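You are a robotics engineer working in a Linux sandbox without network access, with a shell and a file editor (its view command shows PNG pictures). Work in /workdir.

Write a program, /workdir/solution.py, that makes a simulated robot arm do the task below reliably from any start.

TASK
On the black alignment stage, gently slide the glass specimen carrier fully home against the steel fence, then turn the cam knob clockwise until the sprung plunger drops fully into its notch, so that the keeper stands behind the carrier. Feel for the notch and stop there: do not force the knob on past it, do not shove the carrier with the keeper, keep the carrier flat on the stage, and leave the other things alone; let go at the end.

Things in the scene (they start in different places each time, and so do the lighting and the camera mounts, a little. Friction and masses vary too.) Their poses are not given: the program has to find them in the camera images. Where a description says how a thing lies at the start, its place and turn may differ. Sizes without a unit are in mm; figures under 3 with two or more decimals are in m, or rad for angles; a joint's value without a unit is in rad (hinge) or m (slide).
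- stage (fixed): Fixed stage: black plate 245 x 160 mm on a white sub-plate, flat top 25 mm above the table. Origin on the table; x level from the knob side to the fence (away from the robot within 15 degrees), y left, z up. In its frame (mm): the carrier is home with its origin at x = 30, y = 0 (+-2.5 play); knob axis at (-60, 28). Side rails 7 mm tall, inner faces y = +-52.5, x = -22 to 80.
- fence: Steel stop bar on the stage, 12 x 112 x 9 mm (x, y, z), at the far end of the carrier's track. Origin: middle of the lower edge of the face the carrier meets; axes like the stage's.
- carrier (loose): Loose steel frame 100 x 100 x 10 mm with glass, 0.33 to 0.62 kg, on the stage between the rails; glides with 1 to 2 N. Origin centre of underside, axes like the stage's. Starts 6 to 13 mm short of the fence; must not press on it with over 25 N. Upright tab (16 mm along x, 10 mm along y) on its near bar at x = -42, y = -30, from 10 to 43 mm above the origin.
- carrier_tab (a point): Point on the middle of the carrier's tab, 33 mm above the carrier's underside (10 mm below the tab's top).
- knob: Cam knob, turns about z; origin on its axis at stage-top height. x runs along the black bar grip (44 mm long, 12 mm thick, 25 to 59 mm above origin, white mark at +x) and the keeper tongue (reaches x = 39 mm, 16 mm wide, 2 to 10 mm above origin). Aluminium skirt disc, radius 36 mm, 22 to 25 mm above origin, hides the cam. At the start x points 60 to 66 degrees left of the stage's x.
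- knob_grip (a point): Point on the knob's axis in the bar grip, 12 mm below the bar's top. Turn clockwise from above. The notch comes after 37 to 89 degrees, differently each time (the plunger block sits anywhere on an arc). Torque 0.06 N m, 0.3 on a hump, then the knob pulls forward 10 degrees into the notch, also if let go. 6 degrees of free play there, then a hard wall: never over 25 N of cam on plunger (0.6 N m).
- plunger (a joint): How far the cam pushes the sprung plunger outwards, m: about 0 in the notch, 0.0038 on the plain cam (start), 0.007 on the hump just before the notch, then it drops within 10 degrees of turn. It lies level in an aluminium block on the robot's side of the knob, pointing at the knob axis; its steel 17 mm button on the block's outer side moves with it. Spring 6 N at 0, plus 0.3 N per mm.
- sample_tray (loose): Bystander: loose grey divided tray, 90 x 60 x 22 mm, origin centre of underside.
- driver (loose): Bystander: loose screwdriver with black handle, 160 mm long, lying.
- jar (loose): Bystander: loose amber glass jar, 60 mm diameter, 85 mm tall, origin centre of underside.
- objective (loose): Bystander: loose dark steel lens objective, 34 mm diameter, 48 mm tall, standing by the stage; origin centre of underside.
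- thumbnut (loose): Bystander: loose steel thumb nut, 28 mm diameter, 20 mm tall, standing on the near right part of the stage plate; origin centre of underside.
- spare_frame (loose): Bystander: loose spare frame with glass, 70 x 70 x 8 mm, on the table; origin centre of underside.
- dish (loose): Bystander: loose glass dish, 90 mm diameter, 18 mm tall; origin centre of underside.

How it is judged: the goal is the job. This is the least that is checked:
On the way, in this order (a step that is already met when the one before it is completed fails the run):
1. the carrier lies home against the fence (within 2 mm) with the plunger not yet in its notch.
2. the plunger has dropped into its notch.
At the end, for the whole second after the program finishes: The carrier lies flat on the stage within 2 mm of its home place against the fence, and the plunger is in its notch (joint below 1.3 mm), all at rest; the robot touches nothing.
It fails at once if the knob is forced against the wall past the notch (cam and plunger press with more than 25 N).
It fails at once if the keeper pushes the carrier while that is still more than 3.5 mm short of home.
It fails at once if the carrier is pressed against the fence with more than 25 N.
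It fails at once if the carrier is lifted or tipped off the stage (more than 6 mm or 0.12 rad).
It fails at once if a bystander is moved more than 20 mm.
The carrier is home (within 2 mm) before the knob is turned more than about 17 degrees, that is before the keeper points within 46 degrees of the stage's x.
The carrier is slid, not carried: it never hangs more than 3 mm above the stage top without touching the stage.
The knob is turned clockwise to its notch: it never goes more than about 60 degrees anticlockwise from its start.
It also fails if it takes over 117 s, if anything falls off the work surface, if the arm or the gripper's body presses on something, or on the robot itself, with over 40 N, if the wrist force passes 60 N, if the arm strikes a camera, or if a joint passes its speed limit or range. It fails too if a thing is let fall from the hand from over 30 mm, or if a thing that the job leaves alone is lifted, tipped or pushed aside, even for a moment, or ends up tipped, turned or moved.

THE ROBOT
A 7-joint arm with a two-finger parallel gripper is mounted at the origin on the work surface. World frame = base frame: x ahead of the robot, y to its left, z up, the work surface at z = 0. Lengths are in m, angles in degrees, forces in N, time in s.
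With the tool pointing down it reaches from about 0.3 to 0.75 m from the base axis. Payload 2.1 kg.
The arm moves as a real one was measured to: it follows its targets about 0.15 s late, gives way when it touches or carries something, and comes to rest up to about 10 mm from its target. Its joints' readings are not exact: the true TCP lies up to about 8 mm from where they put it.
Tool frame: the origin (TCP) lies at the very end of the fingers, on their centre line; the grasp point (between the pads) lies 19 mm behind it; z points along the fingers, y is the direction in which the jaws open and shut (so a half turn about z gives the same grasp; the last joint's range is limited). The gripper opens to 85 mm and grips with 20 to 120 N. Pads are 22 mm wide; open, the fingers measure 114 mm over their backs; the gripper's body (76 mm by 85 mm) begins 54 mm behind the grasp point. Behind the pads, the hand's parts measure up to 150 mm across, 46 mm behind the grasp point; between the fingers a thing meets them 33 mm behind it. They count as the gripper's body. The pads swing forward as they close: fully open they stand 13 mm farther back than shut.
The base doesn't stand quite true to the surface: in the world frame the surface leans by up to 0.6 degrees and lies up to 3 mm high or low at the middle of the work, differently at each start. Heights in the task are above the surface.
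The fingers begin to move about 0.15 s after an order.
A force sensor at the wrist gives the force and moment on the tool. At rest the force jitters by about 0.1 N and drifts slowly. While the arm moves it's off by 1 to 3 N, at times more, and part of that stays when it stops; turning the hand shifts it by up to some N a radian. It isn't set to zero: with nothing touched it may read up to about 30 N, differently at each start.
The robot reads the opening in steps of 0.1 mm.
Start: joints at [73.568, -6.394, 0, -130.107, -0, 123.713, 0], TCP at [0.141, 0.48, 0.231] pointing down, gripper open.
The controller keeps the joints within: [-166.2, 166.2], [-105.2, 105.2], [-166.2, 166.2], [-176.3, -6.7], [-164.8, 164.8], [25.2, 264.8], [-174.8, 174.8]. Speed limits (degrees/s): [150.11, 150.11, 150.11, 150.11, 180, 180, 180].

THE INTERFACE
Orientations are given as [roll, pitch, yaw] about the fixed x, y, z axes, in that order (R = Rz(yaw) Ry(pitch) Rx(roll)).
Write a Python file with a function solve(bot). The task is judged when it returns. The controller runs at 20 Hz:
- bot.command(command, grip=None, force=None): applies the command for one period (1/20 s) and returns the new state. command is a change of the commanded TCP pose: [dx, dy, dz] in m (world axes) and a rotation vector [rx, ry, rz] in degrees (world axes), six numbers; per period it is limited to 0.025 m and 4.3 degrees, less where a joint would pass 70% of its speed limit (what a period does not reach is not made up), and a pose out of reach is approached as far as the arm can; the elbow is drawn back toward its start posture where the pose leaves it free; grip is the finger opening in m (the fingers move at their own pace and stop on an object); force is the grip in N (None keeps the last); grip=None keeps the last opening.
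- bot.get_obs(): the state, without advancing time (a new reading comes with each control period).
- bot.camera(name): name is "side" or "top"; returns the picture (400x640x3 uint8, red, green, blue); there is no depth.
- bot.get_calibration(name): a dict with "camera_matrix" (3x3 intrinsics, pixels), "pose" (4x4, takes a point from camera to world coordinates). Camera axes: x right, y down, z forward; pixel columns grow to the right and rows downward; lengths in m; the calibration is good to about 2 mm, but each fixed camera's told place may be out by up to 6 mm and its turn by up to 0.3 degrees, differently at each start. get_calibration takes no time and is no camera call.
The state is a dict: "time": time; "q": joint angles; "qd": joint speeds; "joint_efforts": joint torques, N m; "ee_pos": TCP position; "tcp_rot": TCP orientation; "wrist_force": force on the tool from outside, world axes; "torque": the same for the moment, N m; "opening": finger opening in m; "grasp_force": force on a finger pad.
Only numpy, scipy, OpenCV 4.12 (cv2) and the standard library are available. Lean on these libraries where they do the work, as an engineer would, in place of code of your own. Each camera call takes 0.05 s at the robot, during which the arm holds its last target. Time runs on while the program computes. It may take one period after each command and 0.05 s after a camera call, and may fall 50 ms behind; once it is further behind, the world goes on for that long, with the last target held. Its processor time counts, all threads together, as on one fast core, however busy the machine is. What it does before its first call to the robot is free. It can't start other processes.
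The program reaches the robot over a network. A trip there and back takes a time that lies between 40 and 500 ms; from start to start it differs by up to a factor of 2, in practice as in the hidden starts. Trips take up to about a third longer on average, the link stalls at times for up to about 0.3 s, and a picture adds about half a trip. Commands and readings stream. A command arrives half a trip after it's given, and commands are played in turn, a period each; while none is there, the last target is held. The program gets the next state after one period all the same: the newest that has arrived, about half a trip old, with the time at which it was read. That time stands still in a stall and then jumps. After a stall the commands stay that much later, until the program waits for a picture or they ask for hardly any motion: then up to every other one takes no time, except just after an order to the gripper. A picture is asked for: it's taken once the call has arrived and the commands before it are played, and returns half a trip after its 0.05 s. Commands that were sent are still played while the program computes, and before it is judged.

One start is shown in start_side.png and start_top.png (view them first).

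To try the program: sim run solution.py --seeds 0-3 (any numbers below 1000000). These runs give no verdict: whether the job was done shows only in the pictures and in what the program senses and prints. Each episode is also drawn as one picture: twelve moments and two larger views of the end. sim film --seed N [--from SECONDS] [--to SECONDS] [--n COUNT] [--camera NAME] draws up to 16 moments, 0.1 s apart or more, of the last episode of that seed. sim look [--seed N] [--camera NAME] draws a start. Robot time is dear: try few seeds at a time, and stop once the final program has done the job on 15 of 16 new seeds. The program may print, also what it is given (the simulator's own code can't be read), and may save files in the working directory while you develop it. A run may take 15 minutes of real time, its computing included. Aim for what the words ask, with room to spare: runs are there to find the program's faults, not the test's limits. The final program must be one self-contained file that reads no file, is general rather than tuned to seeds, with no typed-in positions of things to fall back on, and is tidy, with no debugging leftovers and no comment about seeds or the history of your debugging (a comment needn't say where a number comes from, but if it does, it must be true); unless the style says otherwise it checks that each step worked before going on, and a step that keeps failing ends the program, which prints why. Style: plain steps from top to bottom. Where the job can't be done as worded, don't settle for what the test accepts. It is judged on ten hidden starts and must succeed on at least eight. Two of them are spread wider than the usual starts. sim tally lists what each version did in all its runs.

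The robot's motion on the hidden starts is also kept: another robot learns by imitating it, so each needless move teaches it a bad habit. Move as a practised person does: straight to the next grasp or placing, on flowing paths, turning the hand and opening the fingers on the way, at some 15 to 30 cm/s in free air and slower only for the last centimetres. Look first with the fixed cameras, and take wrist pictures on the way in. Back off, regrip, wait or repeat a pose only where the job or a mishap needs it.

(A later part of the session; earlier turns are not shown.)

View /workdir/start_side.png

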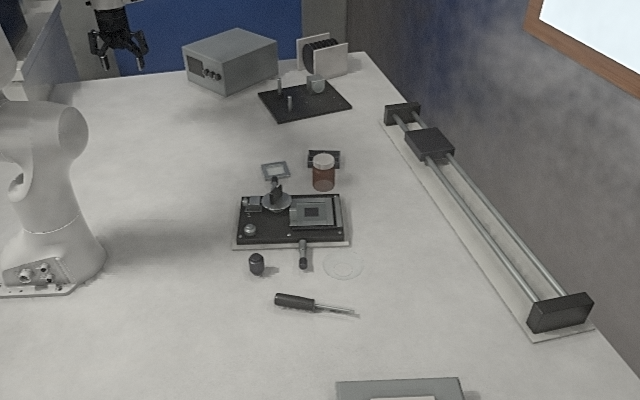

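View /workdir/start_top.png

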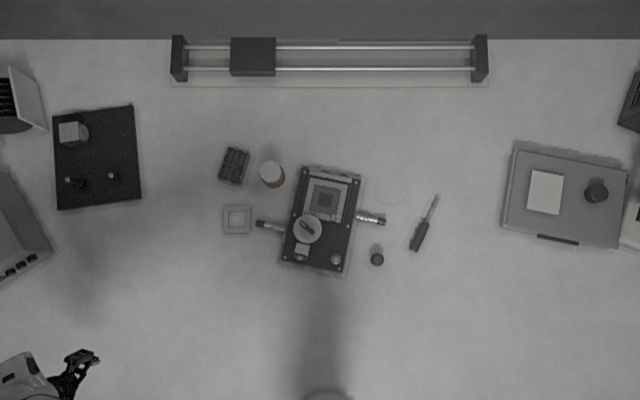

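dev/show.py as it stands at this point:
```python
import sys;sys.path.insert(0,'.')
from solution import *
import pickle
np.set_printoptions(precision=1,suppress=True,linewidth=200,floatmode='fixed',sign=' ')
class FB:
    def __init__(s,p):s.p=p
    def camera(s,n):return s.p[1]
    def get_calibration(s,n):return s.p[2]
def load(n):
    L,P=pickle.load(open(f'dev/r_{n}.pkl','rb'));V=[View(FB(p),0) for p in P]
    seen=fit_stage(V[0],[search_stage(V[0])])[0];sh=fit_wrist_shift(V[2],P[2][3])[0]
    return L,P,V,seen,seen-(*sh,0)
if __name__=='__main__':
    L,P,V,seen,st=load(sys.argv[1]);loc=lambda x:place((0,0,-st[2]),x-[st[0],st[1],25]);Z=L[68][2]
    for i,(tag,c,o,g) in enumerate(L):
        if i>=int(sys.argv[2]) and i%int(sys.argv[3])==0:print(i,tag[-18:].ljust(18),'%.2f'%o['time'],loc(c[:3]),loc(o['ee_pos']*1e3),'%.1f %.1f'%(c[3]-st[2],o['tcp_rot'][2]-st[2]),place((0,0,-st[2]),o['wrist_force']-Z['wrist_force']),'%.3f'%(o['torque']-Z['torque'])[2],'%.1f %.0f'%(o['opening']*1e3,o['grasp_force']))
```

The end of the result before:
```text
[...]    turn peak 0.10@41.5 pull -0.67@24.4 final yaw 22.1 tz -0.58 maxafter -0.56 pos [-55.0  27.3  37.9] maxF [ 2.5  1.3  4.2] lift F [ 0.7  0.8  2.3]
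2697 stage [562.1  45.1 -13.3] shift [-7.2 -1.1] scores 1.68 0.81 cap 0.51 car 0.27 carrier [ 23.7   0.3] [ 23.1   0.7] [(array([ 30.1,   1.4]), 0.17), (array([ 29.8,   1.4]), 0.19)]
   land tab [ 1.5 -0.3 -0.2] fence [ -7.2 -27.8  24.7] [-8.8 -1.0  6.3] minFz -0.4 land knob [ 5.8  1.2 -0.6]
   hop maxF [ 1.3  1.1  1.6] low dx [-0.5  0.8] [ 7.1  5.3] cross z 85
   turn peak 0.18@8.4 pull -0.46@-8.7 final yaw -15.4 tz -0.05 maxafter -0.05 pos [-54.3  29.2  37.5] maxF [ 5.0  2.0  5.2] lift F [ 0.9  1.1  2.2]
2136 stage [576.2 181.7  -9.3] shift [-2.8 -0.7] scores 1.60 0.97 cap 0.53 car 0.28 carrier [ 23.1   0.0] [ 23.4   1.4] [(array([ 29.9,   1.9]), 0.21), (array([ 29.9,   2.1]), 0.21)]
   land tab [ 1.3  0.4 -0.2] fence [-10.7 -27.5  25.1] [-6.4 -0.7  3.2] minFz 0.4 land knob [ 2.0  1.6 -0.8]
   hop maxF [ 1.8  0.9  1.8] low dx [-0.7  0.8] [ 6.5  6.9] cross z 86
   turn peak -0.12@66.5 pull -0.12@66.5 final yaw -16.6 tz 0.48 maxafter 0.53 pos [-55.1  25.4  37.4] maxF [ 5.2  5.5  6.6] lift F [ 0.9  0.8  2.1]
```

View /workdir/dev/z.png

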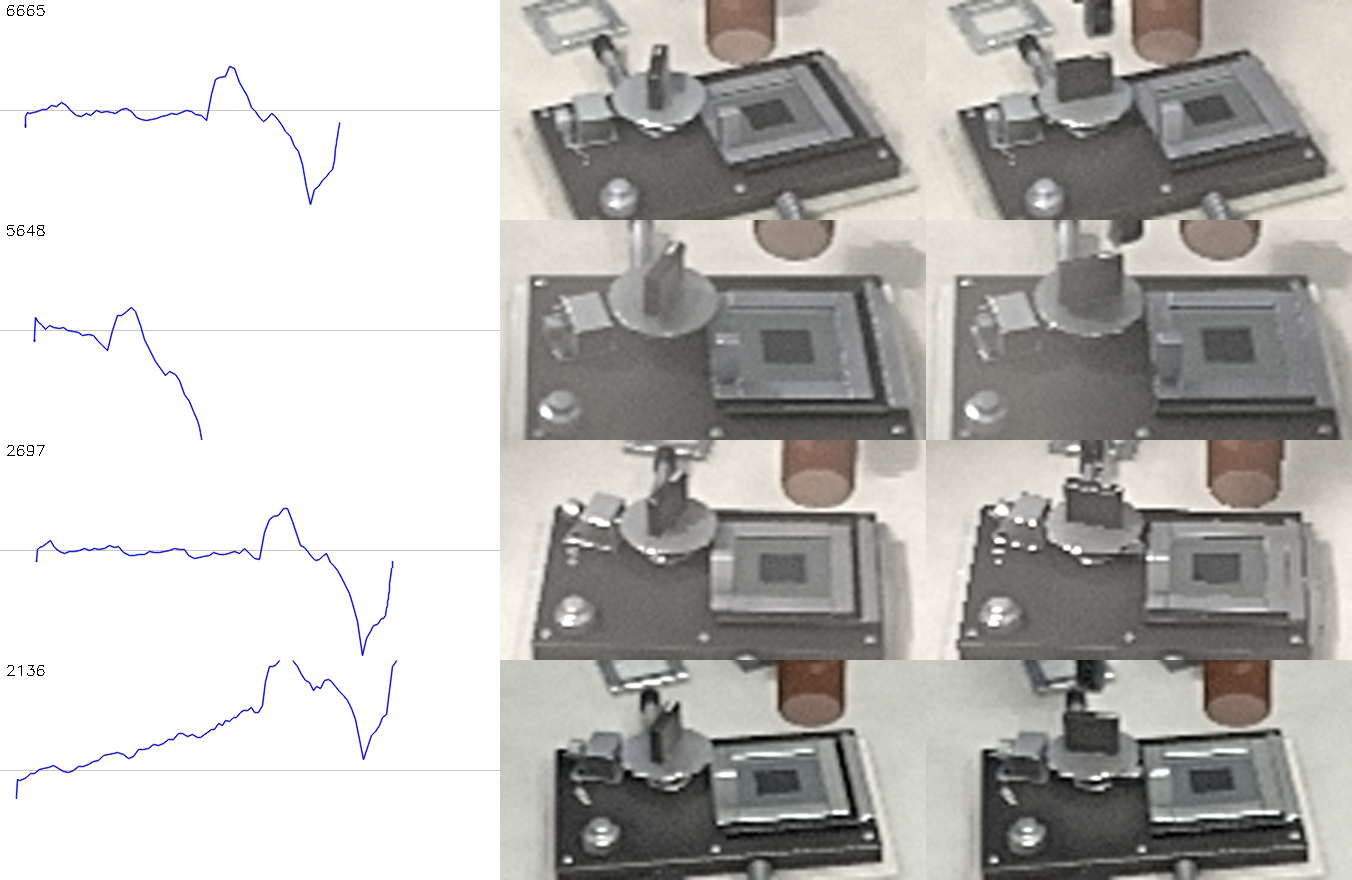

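```bash
cd /workdir; cat > dev/a2.py <<'E'
import sys,glob,pickle,cv2,numpy as np
T=[]
for f in sorted(glob.glob('dev/r_*.pkl')):
    L,P=pickle.load(open(f,'rb'));g=np.full((420,620,3),255,'u1')
    yaw=np.array([l[2]['tcp_rot'][2] for l in L]);tz=np.array([l[2]['torque'][2] for l in L]);op=np.array([l[2]['opening'] for l in L])
    i0=[i for i,l in enumerate(L) if 'close_on' in l[0]][0]
    for k in range(-4,5):cv2.line(g,(0,210+k*50),(620,210+k*50),(225,225,225))
    for i in range(len(L)):
        c=(0,160,0) if i<i0 else (0,0,255) if op[i]>.03 else (200,0,0)
        cv2.circle(g,(int(80+(yaw[i0]-yaw[i])*4.5),int(210-(tz[i]-tz[i0])*250)),1,c,-1)
    cv2.putText(g,f,(5,15),0,.5,(0,0,0));T.append(g)
while len(T)%3:T.append(T[0]*0)
cv2.imwrite('dev/z.png',cv2.vconcat([cv2.hconcat(T[i:i+3]) for i in range(0,len(T),3)]))
E
python3 dev/a2.py
```

View /workdir/dev/z.png

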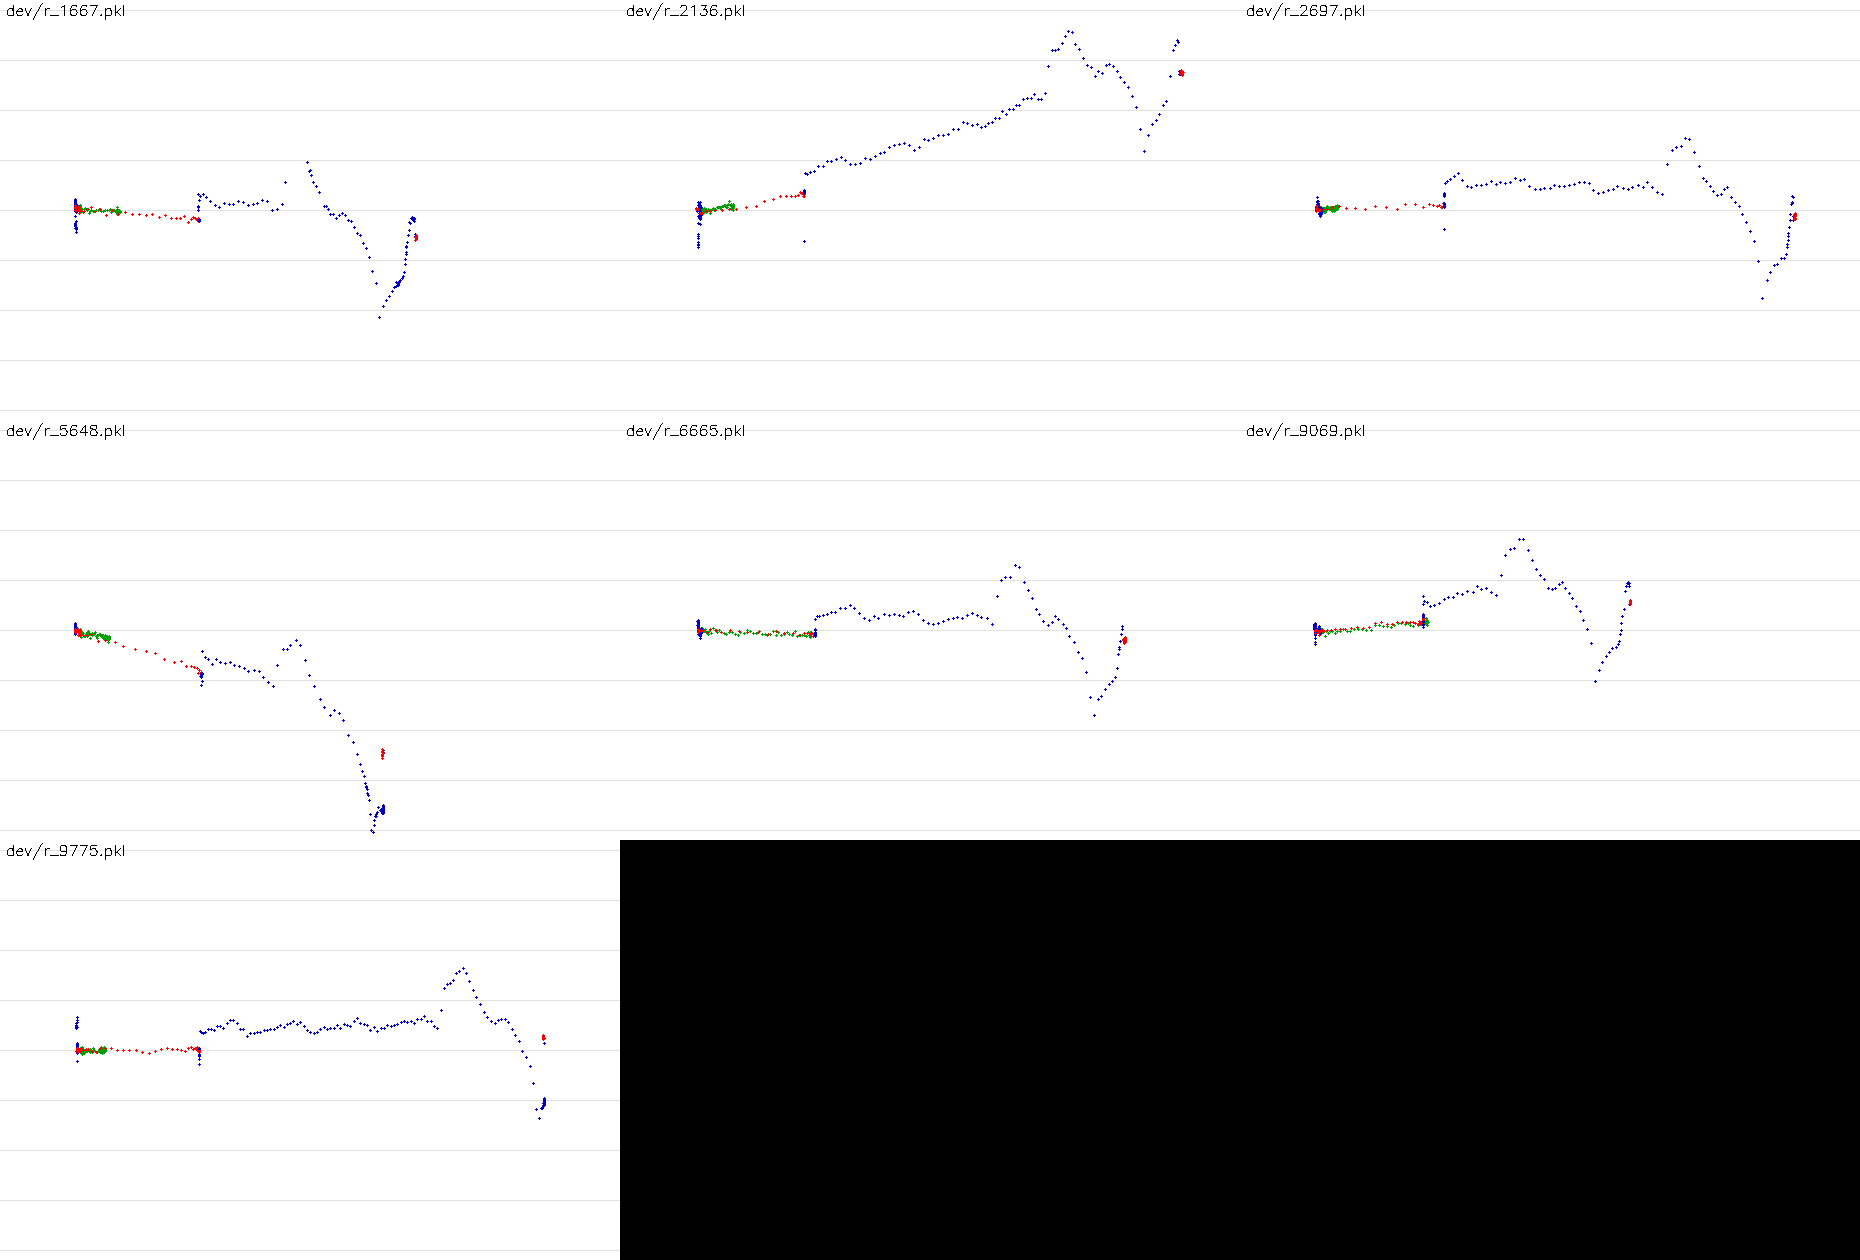

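```bash
cd /workdir; cat > dev/a3.py <<'E'
import sys,glob,pickle,cv2,numpy as np
np.set_printoptions(precision=2,suppress=True,linewidth=200)
PH=np.array([-40,0,1.5,5,10,14,17.5,20.5,22.3,24,27,28.5,40]);T=np.array([0,0,.14,.21,.0,-.01,-.1,-.25,-.42,-.33,-.27,-.03,-.03])
D=[]
for f in sorted(glob.glob('dev/r_*.pkl')):
    L,P=pickle.load(open(f,'rb'));i0=[i for i,l in enumerate(L) if 'turn' in l[0]][0]
    S=np.array([(l[2]['tcp_rot'][2],l[2]['torque'][2]) for l in L[i0:] if l[2]['opening']<.0125]);S[:,0]=S[0,0]-S[:,0]
    k=[0]
    for i in range(len(S)):
        if S[i,0]>max(2,S[k[-1],0]+.25):k.append(i)
    D.append(S[k[1:]])
for it in range(4):
    A=[]
    for S in D:
        S=S[S[:,0]>S[-1,0]-50];X=np.c_[np.ones(len(S)),S[:,0]];best=[]
        for o in np.arange(3,80,.1):
            y=S[:,1]-np.interp(S[:,0]-o,PH,T);c=np.linalg.lstsq(X,y,rcond=None)[0];best.append((np.std(y-X@c),o,c))
        r,o,c=min(best,key=lambda b:b[0]);A.append(np.c_[S[:,0]-o,S[:,1]-X@c])
        if it==3:print('%.3f onset %.1f end phi %.1f'%(r,o,S[-1,0]-o))
    a=np.vstack(A);B=np.array([np.interp(a[:,0],PH,e) for e in np.eye(len(PH))]).T
    T[2:-1]=np.linalg.lstsq(np.c_[B[:,2:-2],B[:,-2]+B[:,-1]],a[:,1],rcond=None)[0];T[-1]=T[-2]
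print(T)
g=np.full((600,1100,3),255,'u1');f=lambda a:np.c_[400+a[:,0]*20,220-a[:,1]*700].astype('i4')
for a in A:cv2.polylines(g,[f(a)],False,tuple(np.random.randint(0,200,3).tolist()),1,cv2.LINE_AA)
cv2.polylines(g,[f(np.c_[PH,T])],False,(0,0,255),2,cv2.LINE_AA);cv2.imwrite('dev/z.png',g)
E
python3 dev/a3.py; for n in 6665 2697 2136; do python3 dev/show.py $n 55 2 | awk '/take_hold\/sweep/&&p{exit} /push/{p=1} {print}' ; echo; done
```

View /workdir/dev/z.png

```text
0.013 onset 18.4 end phi 29.5
0.014 onset 53.5 end phi 29.3
0.014 onset 48.8 end phi 28.5
0.016 onset 15.8 end phi 24.4
0.014 onset 39.8 end phi 28.5
0.017 onset 16.6 end phi 29.0
0.013 onset 53.2 end phi 23.3
[ 0.    0.    0.14  0.21  0.   -0.02 -0.09 -0.24 -0.42 -0.32 -0.27 -0.04 -0.04]
56 hold               3.39 [-18.5 -34.1  74.0] [-26.8 -37.6  77.1] 90.0 89.3 [ 0.4 -0.5 -0.1] 0.003 42.0 0
58 take_hold/sweep    3.76 [-18.5 -33.5  72.7] [-24.3 -34.6  74.4] 90.0 89.5 [ 0.1  0.1  0.1] 0.007 42.0 0
60 take_hold/sweep    3.86 [-18.4 -31.8  65.4] [-24.3 -34.8  74.4] 90.0 89.5 [ 0.2 -0.1  0.0] -0.002 42.0 0
62 take_hold/sweep    3.96 [-18.3 -30.4  52.3] [-24.3 -34.8  74.3] 90.0 89.5 [ 0.1  0.1  0.1] -0.009 42.0 0
64 take_hold/sweep    4.06 [-18.3 -29.8  40.3] [-24.6 -33.6  73.6] 90.0 89.6 [-0.2  0.2  0.4] -0.013 42.0 0
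66 take_hold/sweep    4.16 [-18.3 -29.7  31.5] [-24.8 -31.8  69.1] 90.0 89.8 [-0.0  0.0  1.2] -0.012 42.0 0
68 take_hold/sweep    4.26 [-18.3 -29.6  26.1] [-25.5 -30.9  57.6] 90.0 90.0 [ 0.0  0.0  0.0] 0.000 42.0 0
70 take_hold/hold     4.36 [-18.3 -29.6  25.0] [-26.1 -31.1  42.8] 90.0 90.1 [-0.2  0.5 -0.9] -0.009 42.0 0
72 take_hold/hold     4.46 [-18.3 -29.6  25.0] [-26.0 -31.7  30.7] 90.0 90.1 [ 0.1 -0.3 -0.5] -0.001 42.0 0
74 take_hold/close_on 4.55 [-18.3 -29.6  25.0] [-25.6 -32.0  24.5] 90.0 90.1 [-0.3  0.4 -0.6] -0.001 42.0 0
76 take_hold/close_on 4.65 [-18.3 -29.6  25.0] [-24.9 -31.8  23.3] 90.0 90.0 [-0.3  0.2  0.2] -0.012 42.0 0
78 take_hold/close_on 4.76 [-18.3 -29.6  25.0] [-23.5 -31.4  24.0] 90.0 90.0 [ 0.1  0.3 -0.1] -0.004 42.0 0
80 take_hold/close_on 4.86 [-18.3 -29.6  25.0] [-22.9 -31.0  24.1] 90.0 89.9 [ 0.1  0.2  0.3] -0.006 38.7 0
82 take_hold/close_on 4.96 [-18.3 -29.6  25.0] [-23.0 -30.5  23.9] 90.0 89.9 [-0.2  0.4  0.0] -0.005 33.0 0
84 take_hold/close_on 5.06 [-18.3 -29.6  25.0] [-23.1 -30.0  23.6] 90.0 89.9 [-0.2  0.1  0.0] -0.003 27.4 0
86 take_hold/close_on 5.15 [-18.3 -29.6  25.0] [-23.1 -29.6  23.5] 90.0 89.9 [ 0.0 -0.1  0.0] -0.010 22.3 0
88 take_hold/close_on 5.25 [-18.3 -29.6  25.0] [-22.1 -29.2  23.8] 90.0 89.8 [-1.5 -0.2  0.1] -0.005 16.6 1
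90 take_hold/close_on 5.36 [-18.3 -29.6  25.0] [-21.7 -29.1  24.0] 90.0 89.8 [-0.9 -0.5  0.4] -0.001 15.4 25
92 push_home          5.46 [-16.8 -29.6  23.8] [-21.7 -29.0  23.8] 90.0 89.7 [-1.4 -0.4  2.7] 0.006 15.4 25
94 push_home          5.56 [-15.3 -29.6  22.6] [-21.5 -29.0  23.8] 90.0 89.8 [-1.4 -0.4  2.5] -0.005 15.4 25
96 push_home          5.66 [-13.8 -29.6  21.5] [-21.3 -29.0  23.9] 90.0 89.9 [-1.4 -0.5  2.0] -0.027 15.4 25
98 push_home          5.76 [-12.3 -29.6  21.5] [-21.0 -29.0  23.9] 90.0 89.9 [-1.2 -0.5  1.4] -0.025 15.4 25
100 push_home          5.86 [-10.8 -29.6  21.5] [-20.8 -28.9  23.9] 90.0 90.0 [-1.0 -0.6  0.8] -0.035 15.4 25
102 push_home          5.96 [ -9.3 -29.6  21.5] [-20.4 -28.9  24.0] 90.0 90.1 [-1.0 -0.5  0.1] -0.017 15.4 24
104 push_home          6.06 [ -7.8 -29.6  21.5] [-19.7 -28.9  24.2] 90.0 90.2 [-1.2 -0.6 -0.5] -0.014 15.4 24
106 push_home          6.15 [ -6.3 -29.6  21.5] [-18.6 -28.7  24.1] 90.0 90.3 [-0.9 -0.4 -0.4] 0.001 15.4 24
108 push_home          6.26 [ -4.8 -29.6  21.5] [-16.7 -28.5  24.0] 90.0 90.4 [-1.0  0.0 -0.1] 0.003 15.4 24
110 push_home          6.36 [ -3.3 -29.6  21.5] [-14.9 -28.3  24.0] 90.0 90.4 [-0.7  0.3 -0.4] 0.012 15.4 24
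112 push_home          6.45 [ -1.8 -29.6  21.5] [-13.2 -28.3  24.0] 90.0 90.5 [-1.0  0.1  0.1] 0.019 15.4 24
114 push_home          6.56 [ -0.3 -29.6  21.5] [-11.2 -28.2  24.0] 90.0 90.5 [-1.0  0.1  0.0] 0.026 15.4 24
116 push_home          6.65 [  1.2 -29.6  21.5] [ -9.7 -28.2  24.0] 90.0 90.5 [-1.2  0.1  0.5] 0.014 15.4 24
118 push_home          6.76 [  2.7 -29.6  21.5] [ -7.9 -28.2  24.0] 90.0 90.5 [-6.6 -0.3  6.7] 0.035 15.4 25
120 push_home/hold     6.86 [  2.7 -29.6  21.5] [ -7.9 -28.2  24.0] 90.0 90.5 [-6.9 -0.2  5.9] 0.029 15.4 25
122 push_home/hold     6.96 [  2.7 -29.6  21.5] [ -7.9 -28.2  24.1] 90.0 90.5 [-6.5 -0.1  3.9] 0.023 15.4 25
124 let_go             7.06 [ -0.1 -29.6  22.3] [ -7.9 -28.2  24.1] 90.0 90.5 [-6.6 -0.1  3.7] 0.023 15.4 25
126 let_go             7.15 [ -5.8 -29.6  24.0] [ -7.9 -28.2  24.0] 90.0 90.5 [-6.7 -0.1  4.0] 0.021 15.4 25
128 let_go/hold        7.26 [ -5.8 -29.6  24.0] [ -7.9 -28.2  24.0] 90.0 90.5 [-6.7 -0.1  4.7] 0.034 15.4 25

56 sweep              3.48 [-19.3 -30.9  74.0] [-39.4 -28.1  89.1] 90.0 89.2 [ 0.5 -0.0  0.5] 0.006 42.0 0
58 hold               3.58 [-19.3 -30.9  74.0] [-32.1 -32.5  84.0] 90.0 89.3 [ 0.0 -0.8  0.0] 0.010 42.0 0
60 hold               3.67 [-19.3 -30.9  74.0] [-27.9 -34.9  79.5] 90.0 89.4 [-0.3 -0.1  0.2] -0.001 42.0 0
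62 take_hold/sweep    4.09 [-18.4 -30.5  72.8] [-24.8 -32.4  74.4] 90.0 89.6 [ 0.0 -0.4 -0.2] 0.007 42.0 0
64 take_hold/sweep    4.18 [-15.9 -29.6  65.9] [-24.7 -32.6  74.3] 90.0 89.6 [-0.2 -0.2 -0.3] 0.010 42.0 0
66 take_hold/sweep    4.29 [-13.7 -28.7  52.8] [-24.7 -32.6  74.3] 90.0 89.6 [-0.1 -0.1 -0.2] 0.006 42.0 0
68 take_hold/sweep    4.39 [-12.8 -28.4  40.7] [-24.7 -32.1  74.1] 90.0 89.6 [ 0.0  0.0  0.0] 0.000 42.0 0
70 take_hold/sweep    4.49 [-12.5 -28.3  31.9] [-24.4 -31.4  71.7] 90.0 89.6 [-0.0 -0.1  0.8] 0.010 42.0 0
72 take_hold/sweep    4.59 [-12.5 -28.3  26.3] [-23.6 -31.5  63.2] 90.0 89.7 [-0.2  0.1  0.9] -0.005 42.0 0
74 take_hold/hold     4.69 [-12.5 -28.3  25.0] [-23.2 -31.9  49.2] 90.0 89.7 [-0.5 -0.5 -0.5] 0.006 42.0 0
76 take_hold/hold     4.79 [-12.5 -28.3  25.0] [-22.5 -32.1  35.5] 90.0 89.7 [-0.5  0.4 -0.9] 0.003 42.0 0
78 take_hold/close_on 4.89 [-12.5 -28.3  25.0] [-21.0 -32.1  26.6] 90.0 89.7 [-0.2 -0.1 -1.0] 0.001 42.0 0
80 take_hold/close_on 4.99 [-12.5 -28.3  25.0] [-19.5 -31.6  23.7] 90.0 89.7 [ 0.2 -0.4 -0.9] 0.006 42.0 0
82 take_hold/close_on 5.09 [-12.5 -28.3  25.0] [-17.9 -30.8  24.4] 90.0 89.6 [-0.7 -0.2  0.1] 0.007 42.0 0
84 take_hold/close_on 5.19 [-12.5 -28.3  25.0] [-16.8 -30.3  24.9] 90.0 89.6 [-0.0  0.0 -0.1] 0.004 40.0 0
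86 take_hold/close_on 5.29 [-12.5 -28.3  25.0] [-16.9 -29.8  24.7] 90.0 89.6 [-0.0 -0.2 -0.3] -0.000 34.3 0
88 take_hold/close_on 5.39 [-12.5 -28.3  25.0] [-17.2 -29.3  24.3] 90.0 89.5 [-0.3  0.0 -0.2] 0.005 28.6 0
90 take_hold/close_on 5.49 [-12.5 -28.3  25.0] [-17.3 -28.8  24.1] 90.0 89.5 [ 0.3 -0.3 -0.6] 0.007 23.0 0
92 take_hold/close_on 5.59 [-12.5 -28.3  25.0] [-16.4 -28.2  24.3] 90.0 89.5 [ 0.5 -0.2 -0.4] -0.004 17.3 0
94 take_hold/close_on 5.69 [-12.5 -28.3  25.0] [-15.9 -27.9  24.6] 90.0 89.4 [-0.4 -0.7  0.2] -0.002 15.4 24
96 push_home          5.79 [-11.0 -28.3  23.8] [-16.0 -27.9  24.4] 90.0 89.4 [-1.3 -1.0  3.1] -0.014 15.4 25
98 push_home          5.89 [ -9.5 -28.3  22.6] [-15.8 -27.9  24.4] 90.0 89.5 [-1.2 -1.0  2.9] -0.023 15.4 25
100 push_home          5.99 [ -8.0 -28.3  22.1] [-15.5 -27.9  24.4] 90.0 89.6 [-1.1 -0.9  2.4] -0.018 15.4 25
102 push_home          6.09 [ -6.5 -28.3  22.1] [-15.3 -27.9  24.4] 90.0 89.7 [-1.2 -0.8  2.2] -0.022 15.4 25
104 push_home          6.19 [ -5.0 -28.3  22.1] [-14.9 -27.9  24.5] 90.0 89.8 [-1.2 -0.5  1.6] -0.013 15.4 25
106 push_home          6.29 [ -3.5 -28.3  22.1] [-14.4 -28.0  24.7] 90.0 89.8 [-1.2 -0.5  0.7] 0.002 15.4 25
108 push_home          6.38 [ -2.0 -28.3  22.1] [-13.8 -28.1  24.9] 90.0 89.9 [-1.1 -0.5 -0.1] 0.008 15.4 24
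110 push_home          6.49 [ -0.5 -28.3  22.1] [-12.8 -28.0  25.0] 90.0 90.0 [-1.4 -0.3 -0.5] 0.005 15.4 24
112 push_home          6.59 [  1.0 -28.3  22.1] [-11.3 -27.9  25.0] 90.0 90.1 [-1.1  0.1 -0.3] 0.016 15.4 24
114 push_home          6.69 [  2.5 -28.3  22.1] [ -9.5 -27.8  24.9] 90.0 90.1 [-1.0 -0.1 -0.5] 0.028 15.4 24
116 push_home          6.79 [  4.0 -28.3  22.1] [ -7.7 -27.8  24.8] 90.0 90.2 [-0.8 -0.2 -0.7] 0.019 15.4 24
118 push_home/hold     6.89 [  4.8 -28.3  22.1] [ -7.3 -27.8  24.6] 90.0 90.3 [-7.7 -1.4  6.6] 0.032 15.4 26
120 push_home/hold     6.99 [  4.8 -28.3  22.1] [ -7.3 -27.8  24.6] 90.0 90.3 [-8.7 -1.5  7.4] 0.023 15.4 26
122 push_home/hold     7.09 [  4.8 -28.3  22.1] [ -7.2 -27.8  24.7] 90.0 90.4 [-8.8 -1.3  6.1] -0.002 15.4 26
124 let_go             7.19 [ -1.6 -28.3  23.8] [ -7.3 -27.8  24.6] 90.0 90.4 [-9.1 -1.3  6.3] -0.001 15.4 26
126 let_go/hold        7.29 [ -4.8 -28.3  24.6] [ -7.3 -27.8  24.6] 90.0 90.4 [-9.2 -1.4  6.6] -0.001 15.4 26
128 let_go/hold        7.39 [ -4.8 -28.3  24.6] [ -7.3 -27.8  24.6] 90.0 90.4 [-9.1 -1.7  8.2] 0.001 15.4 27

56 take_hold/sweep    3.75 [-15.7 -28.3  72.6] [-21.2 -31.4  74.6] 90.0 89.6 [ 0.1 -0.7  1.2] 0.017 42.0 0
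58 take_hold/sweep    3.85 [-14.8 -27.8  65.2] [-21.0 -31.7  74.5] 90.0 89.5 [ 0.0 -0.7  1.1] 0.012 42.0 0
60 take_hold/sweep    3.95 [-14.0 -27.3  52.0] [-21.0 -31.7  74.4] 90.0 89.5 [ 0.1 -0.7  1.3] 0.006 42.0 0
62 take_hold/sweep    4.05 [-13.7 -27.1  40.1] [-21.3 -31.3  74.1] 90.0 89.5 [-0.2 -0.5  1.7] 0.007 42.0 0
64 take_hold/sweep    4.15 [-13.6 -27.1  31.4] [-21.4 -30.8  70.8] 90.0 89.6 [-0.3 -0.5  2.0] 0.004 42.0 0
66 take_hold/sweep    4.25 [-13.6 -27.1  26.1] [-21.1 -30.9  60.8] 90.0 89.6 [ 0.2  0.3  1.9] 0.011 42.0 0
68 take_hold/hold     4.35 [-13.6 -27.1  25.0] [-20.8 -31.6  46.1] 90.0 89.7 [ 0.0  0.0  0.0] 0.000 42.0 0
70 take_hold/hold     4.45 [-13.6 -27.1  25.0] [-20.6 -32.2  32.7] 90.0 89.7 [ 0.3 -0.4  0.9] 0.001 42.0 0
72 take_hold/close_on 4.55 [-13.6 -27.1  25.0] [-20.2 -32.1  25.1] 90.0 89.8 [-0.0 -0.7  0.6] 0.006 42.0 0
74 take_hold/close_on 4.65 [-13.6 -27.1  25.0] [-19.7 -31.4  23.5] 90.0 89.7 [-0.6 -0.9  1.1] 0.011 42.0 0
76 take_hold/close_on 4.75 [-13.6 -27.1  25.0] [-18.3 -30.5  24.4] 90.0 89.7 [ 0.1 -0.7  1.3] 0.002 42.0 0
78 take_hold/close_on 4.85 [-13.6 -27.1  25.0] [-17.6 -29.8  24.9] 90.0 89.6 [ 0.1 -0.9  1.3] 0.006 40.0 0
80 take_hold/close_on 4.95 [-13.6 -27.1  25.0] [-17.7 -29.4  24.7] 90.0 89.6 [-0.1 -0.6  1.3] 0.016 34.3 0
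82 take_hold/close_on 5.05 [-13.6 -27.1  25.0] [-18.1 -29.0  24.4] 90.0 89.6 [-0.0 -0.7  1.3] 0.017 28.6 0
84 take_hold/close_on 5.15 [-13.6 -27.1  25.0] [-18.3 -28.6  24.2] 90.0 89.6 [-0.1 -0.7  1.3] 0.021 23.0 0
86 take_hold/close_on 5.25 [-13.6 -27.1  25.0] [-18.3 -28.3  24.2] 90.0 89.5 [ 1.5 -0.9  0.9] 0.035 17.3 1
88 take_hold/close_on 5.35 [-13.6 -27.1  25.0] [-17.5 -27.7  24.7] 90.0 89.5 [-0.8 -1.2  3.1] -0.017 15.6 24
90 push_home          5.45 [-12.1 -27.1  23.8] [-17.3 -27.5  24.8] 90.0 89.6 [-0.8 -1.2  2.9] -0.021 15.6 25
92 push_home          5.55 [-10.6 -27.1  22.6] [-17.3 -27.6  24.7] 90.0 89.6 [-1.2 -1.4  3.7] -0.031 15.6 25
94 push_home          5.65 [ -9.1 -27.1  22.2] [-17.1 -27.7  24.6] 90.0 89.7 [-1.2 -1.4  3.5] -0.024 15.6 26
96 push_home          5.75 [ -7.6 -27.1  22.2] [-16.8 -27.8  24.7] 90.0 89.8 [-1.3 -1.3  3.4] -0.019 15.6 25
98 push_home          5.85 [ -6.1 -27.1  22.2] [-16.3 -28.0  24.8] 90.0 89.8 [-1.1 -1.3  3.3] -0.006 15.6 25
100 push_home          5.95 [ -4.6 -27.1  22.2] [-15.7 -28.0  25.1] 90.0 89.9 [-1.0 -1.0  2.5] 0.017 15.6 24
102 push_home          6.05 [ -3.1 -27.1  22.2] [-15.0 -28.1  25.5] 90.0 89.9 [-0.9 -0.6  1.7] 0.031 15.4 24
104 push_home          6.15 [ -1.6 -27.1  22.2] [-14.0 -28.2  25.5] 90.0 90.0 [-1.1 -1.0  1.9] 0.021 15.4 24
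106 push_home          6.25 [ -0.1 -27.1  22.2] [-12.4 -28.2  25.4] 90.0 90.0 [-1.2 -0.7  1.7] 0.035 15.4 24
108 push_home          6.35 [  1.4 -27.1  22.2] [-10.8 -28.0  25.3] 90.0 90.0 [-5.8 -0.6  4.0] -0.020 15.4 25
110 push_home/hold     6.45 [  1.4 -27.1  22.2] [-10.8 -27.5  25.0] 90.0 90.1 [-4.1 -1.4  3.5] -0.092 15.4 26
112 push_home/hold     6.55 [  1.4 -27.1  22.2] [-10.8 -27.5  25.0] 90.0 90.1 [-5.9 -1.4  4.3] -0.107 15.4 27
114 let_go             6.65 [ -1.8 -27.1  23.0] [-10.7 -27.4  25.1] 90.0 90.1 [-6.6 -1.6  4.7] -0.124 15.4 27
116 let_go             6.75 [ -8.3 -27.1  24.7] [-10.7 -27.4  25.0] 90.0 90.1 [-6.8 -1.7  5.1] -0.125 15.4 27
118 let_go/hold        6.85 [ -8.3 -27.1  24.7] [-10.7 -27.4  24.9] 90.0 90.1 [-7.0 -1.6  5.2] -0.142 15.4 28

Exception ignored on flushing sys.stdout:
BrokenPipeError: [Errno 32] Broken pipe
```

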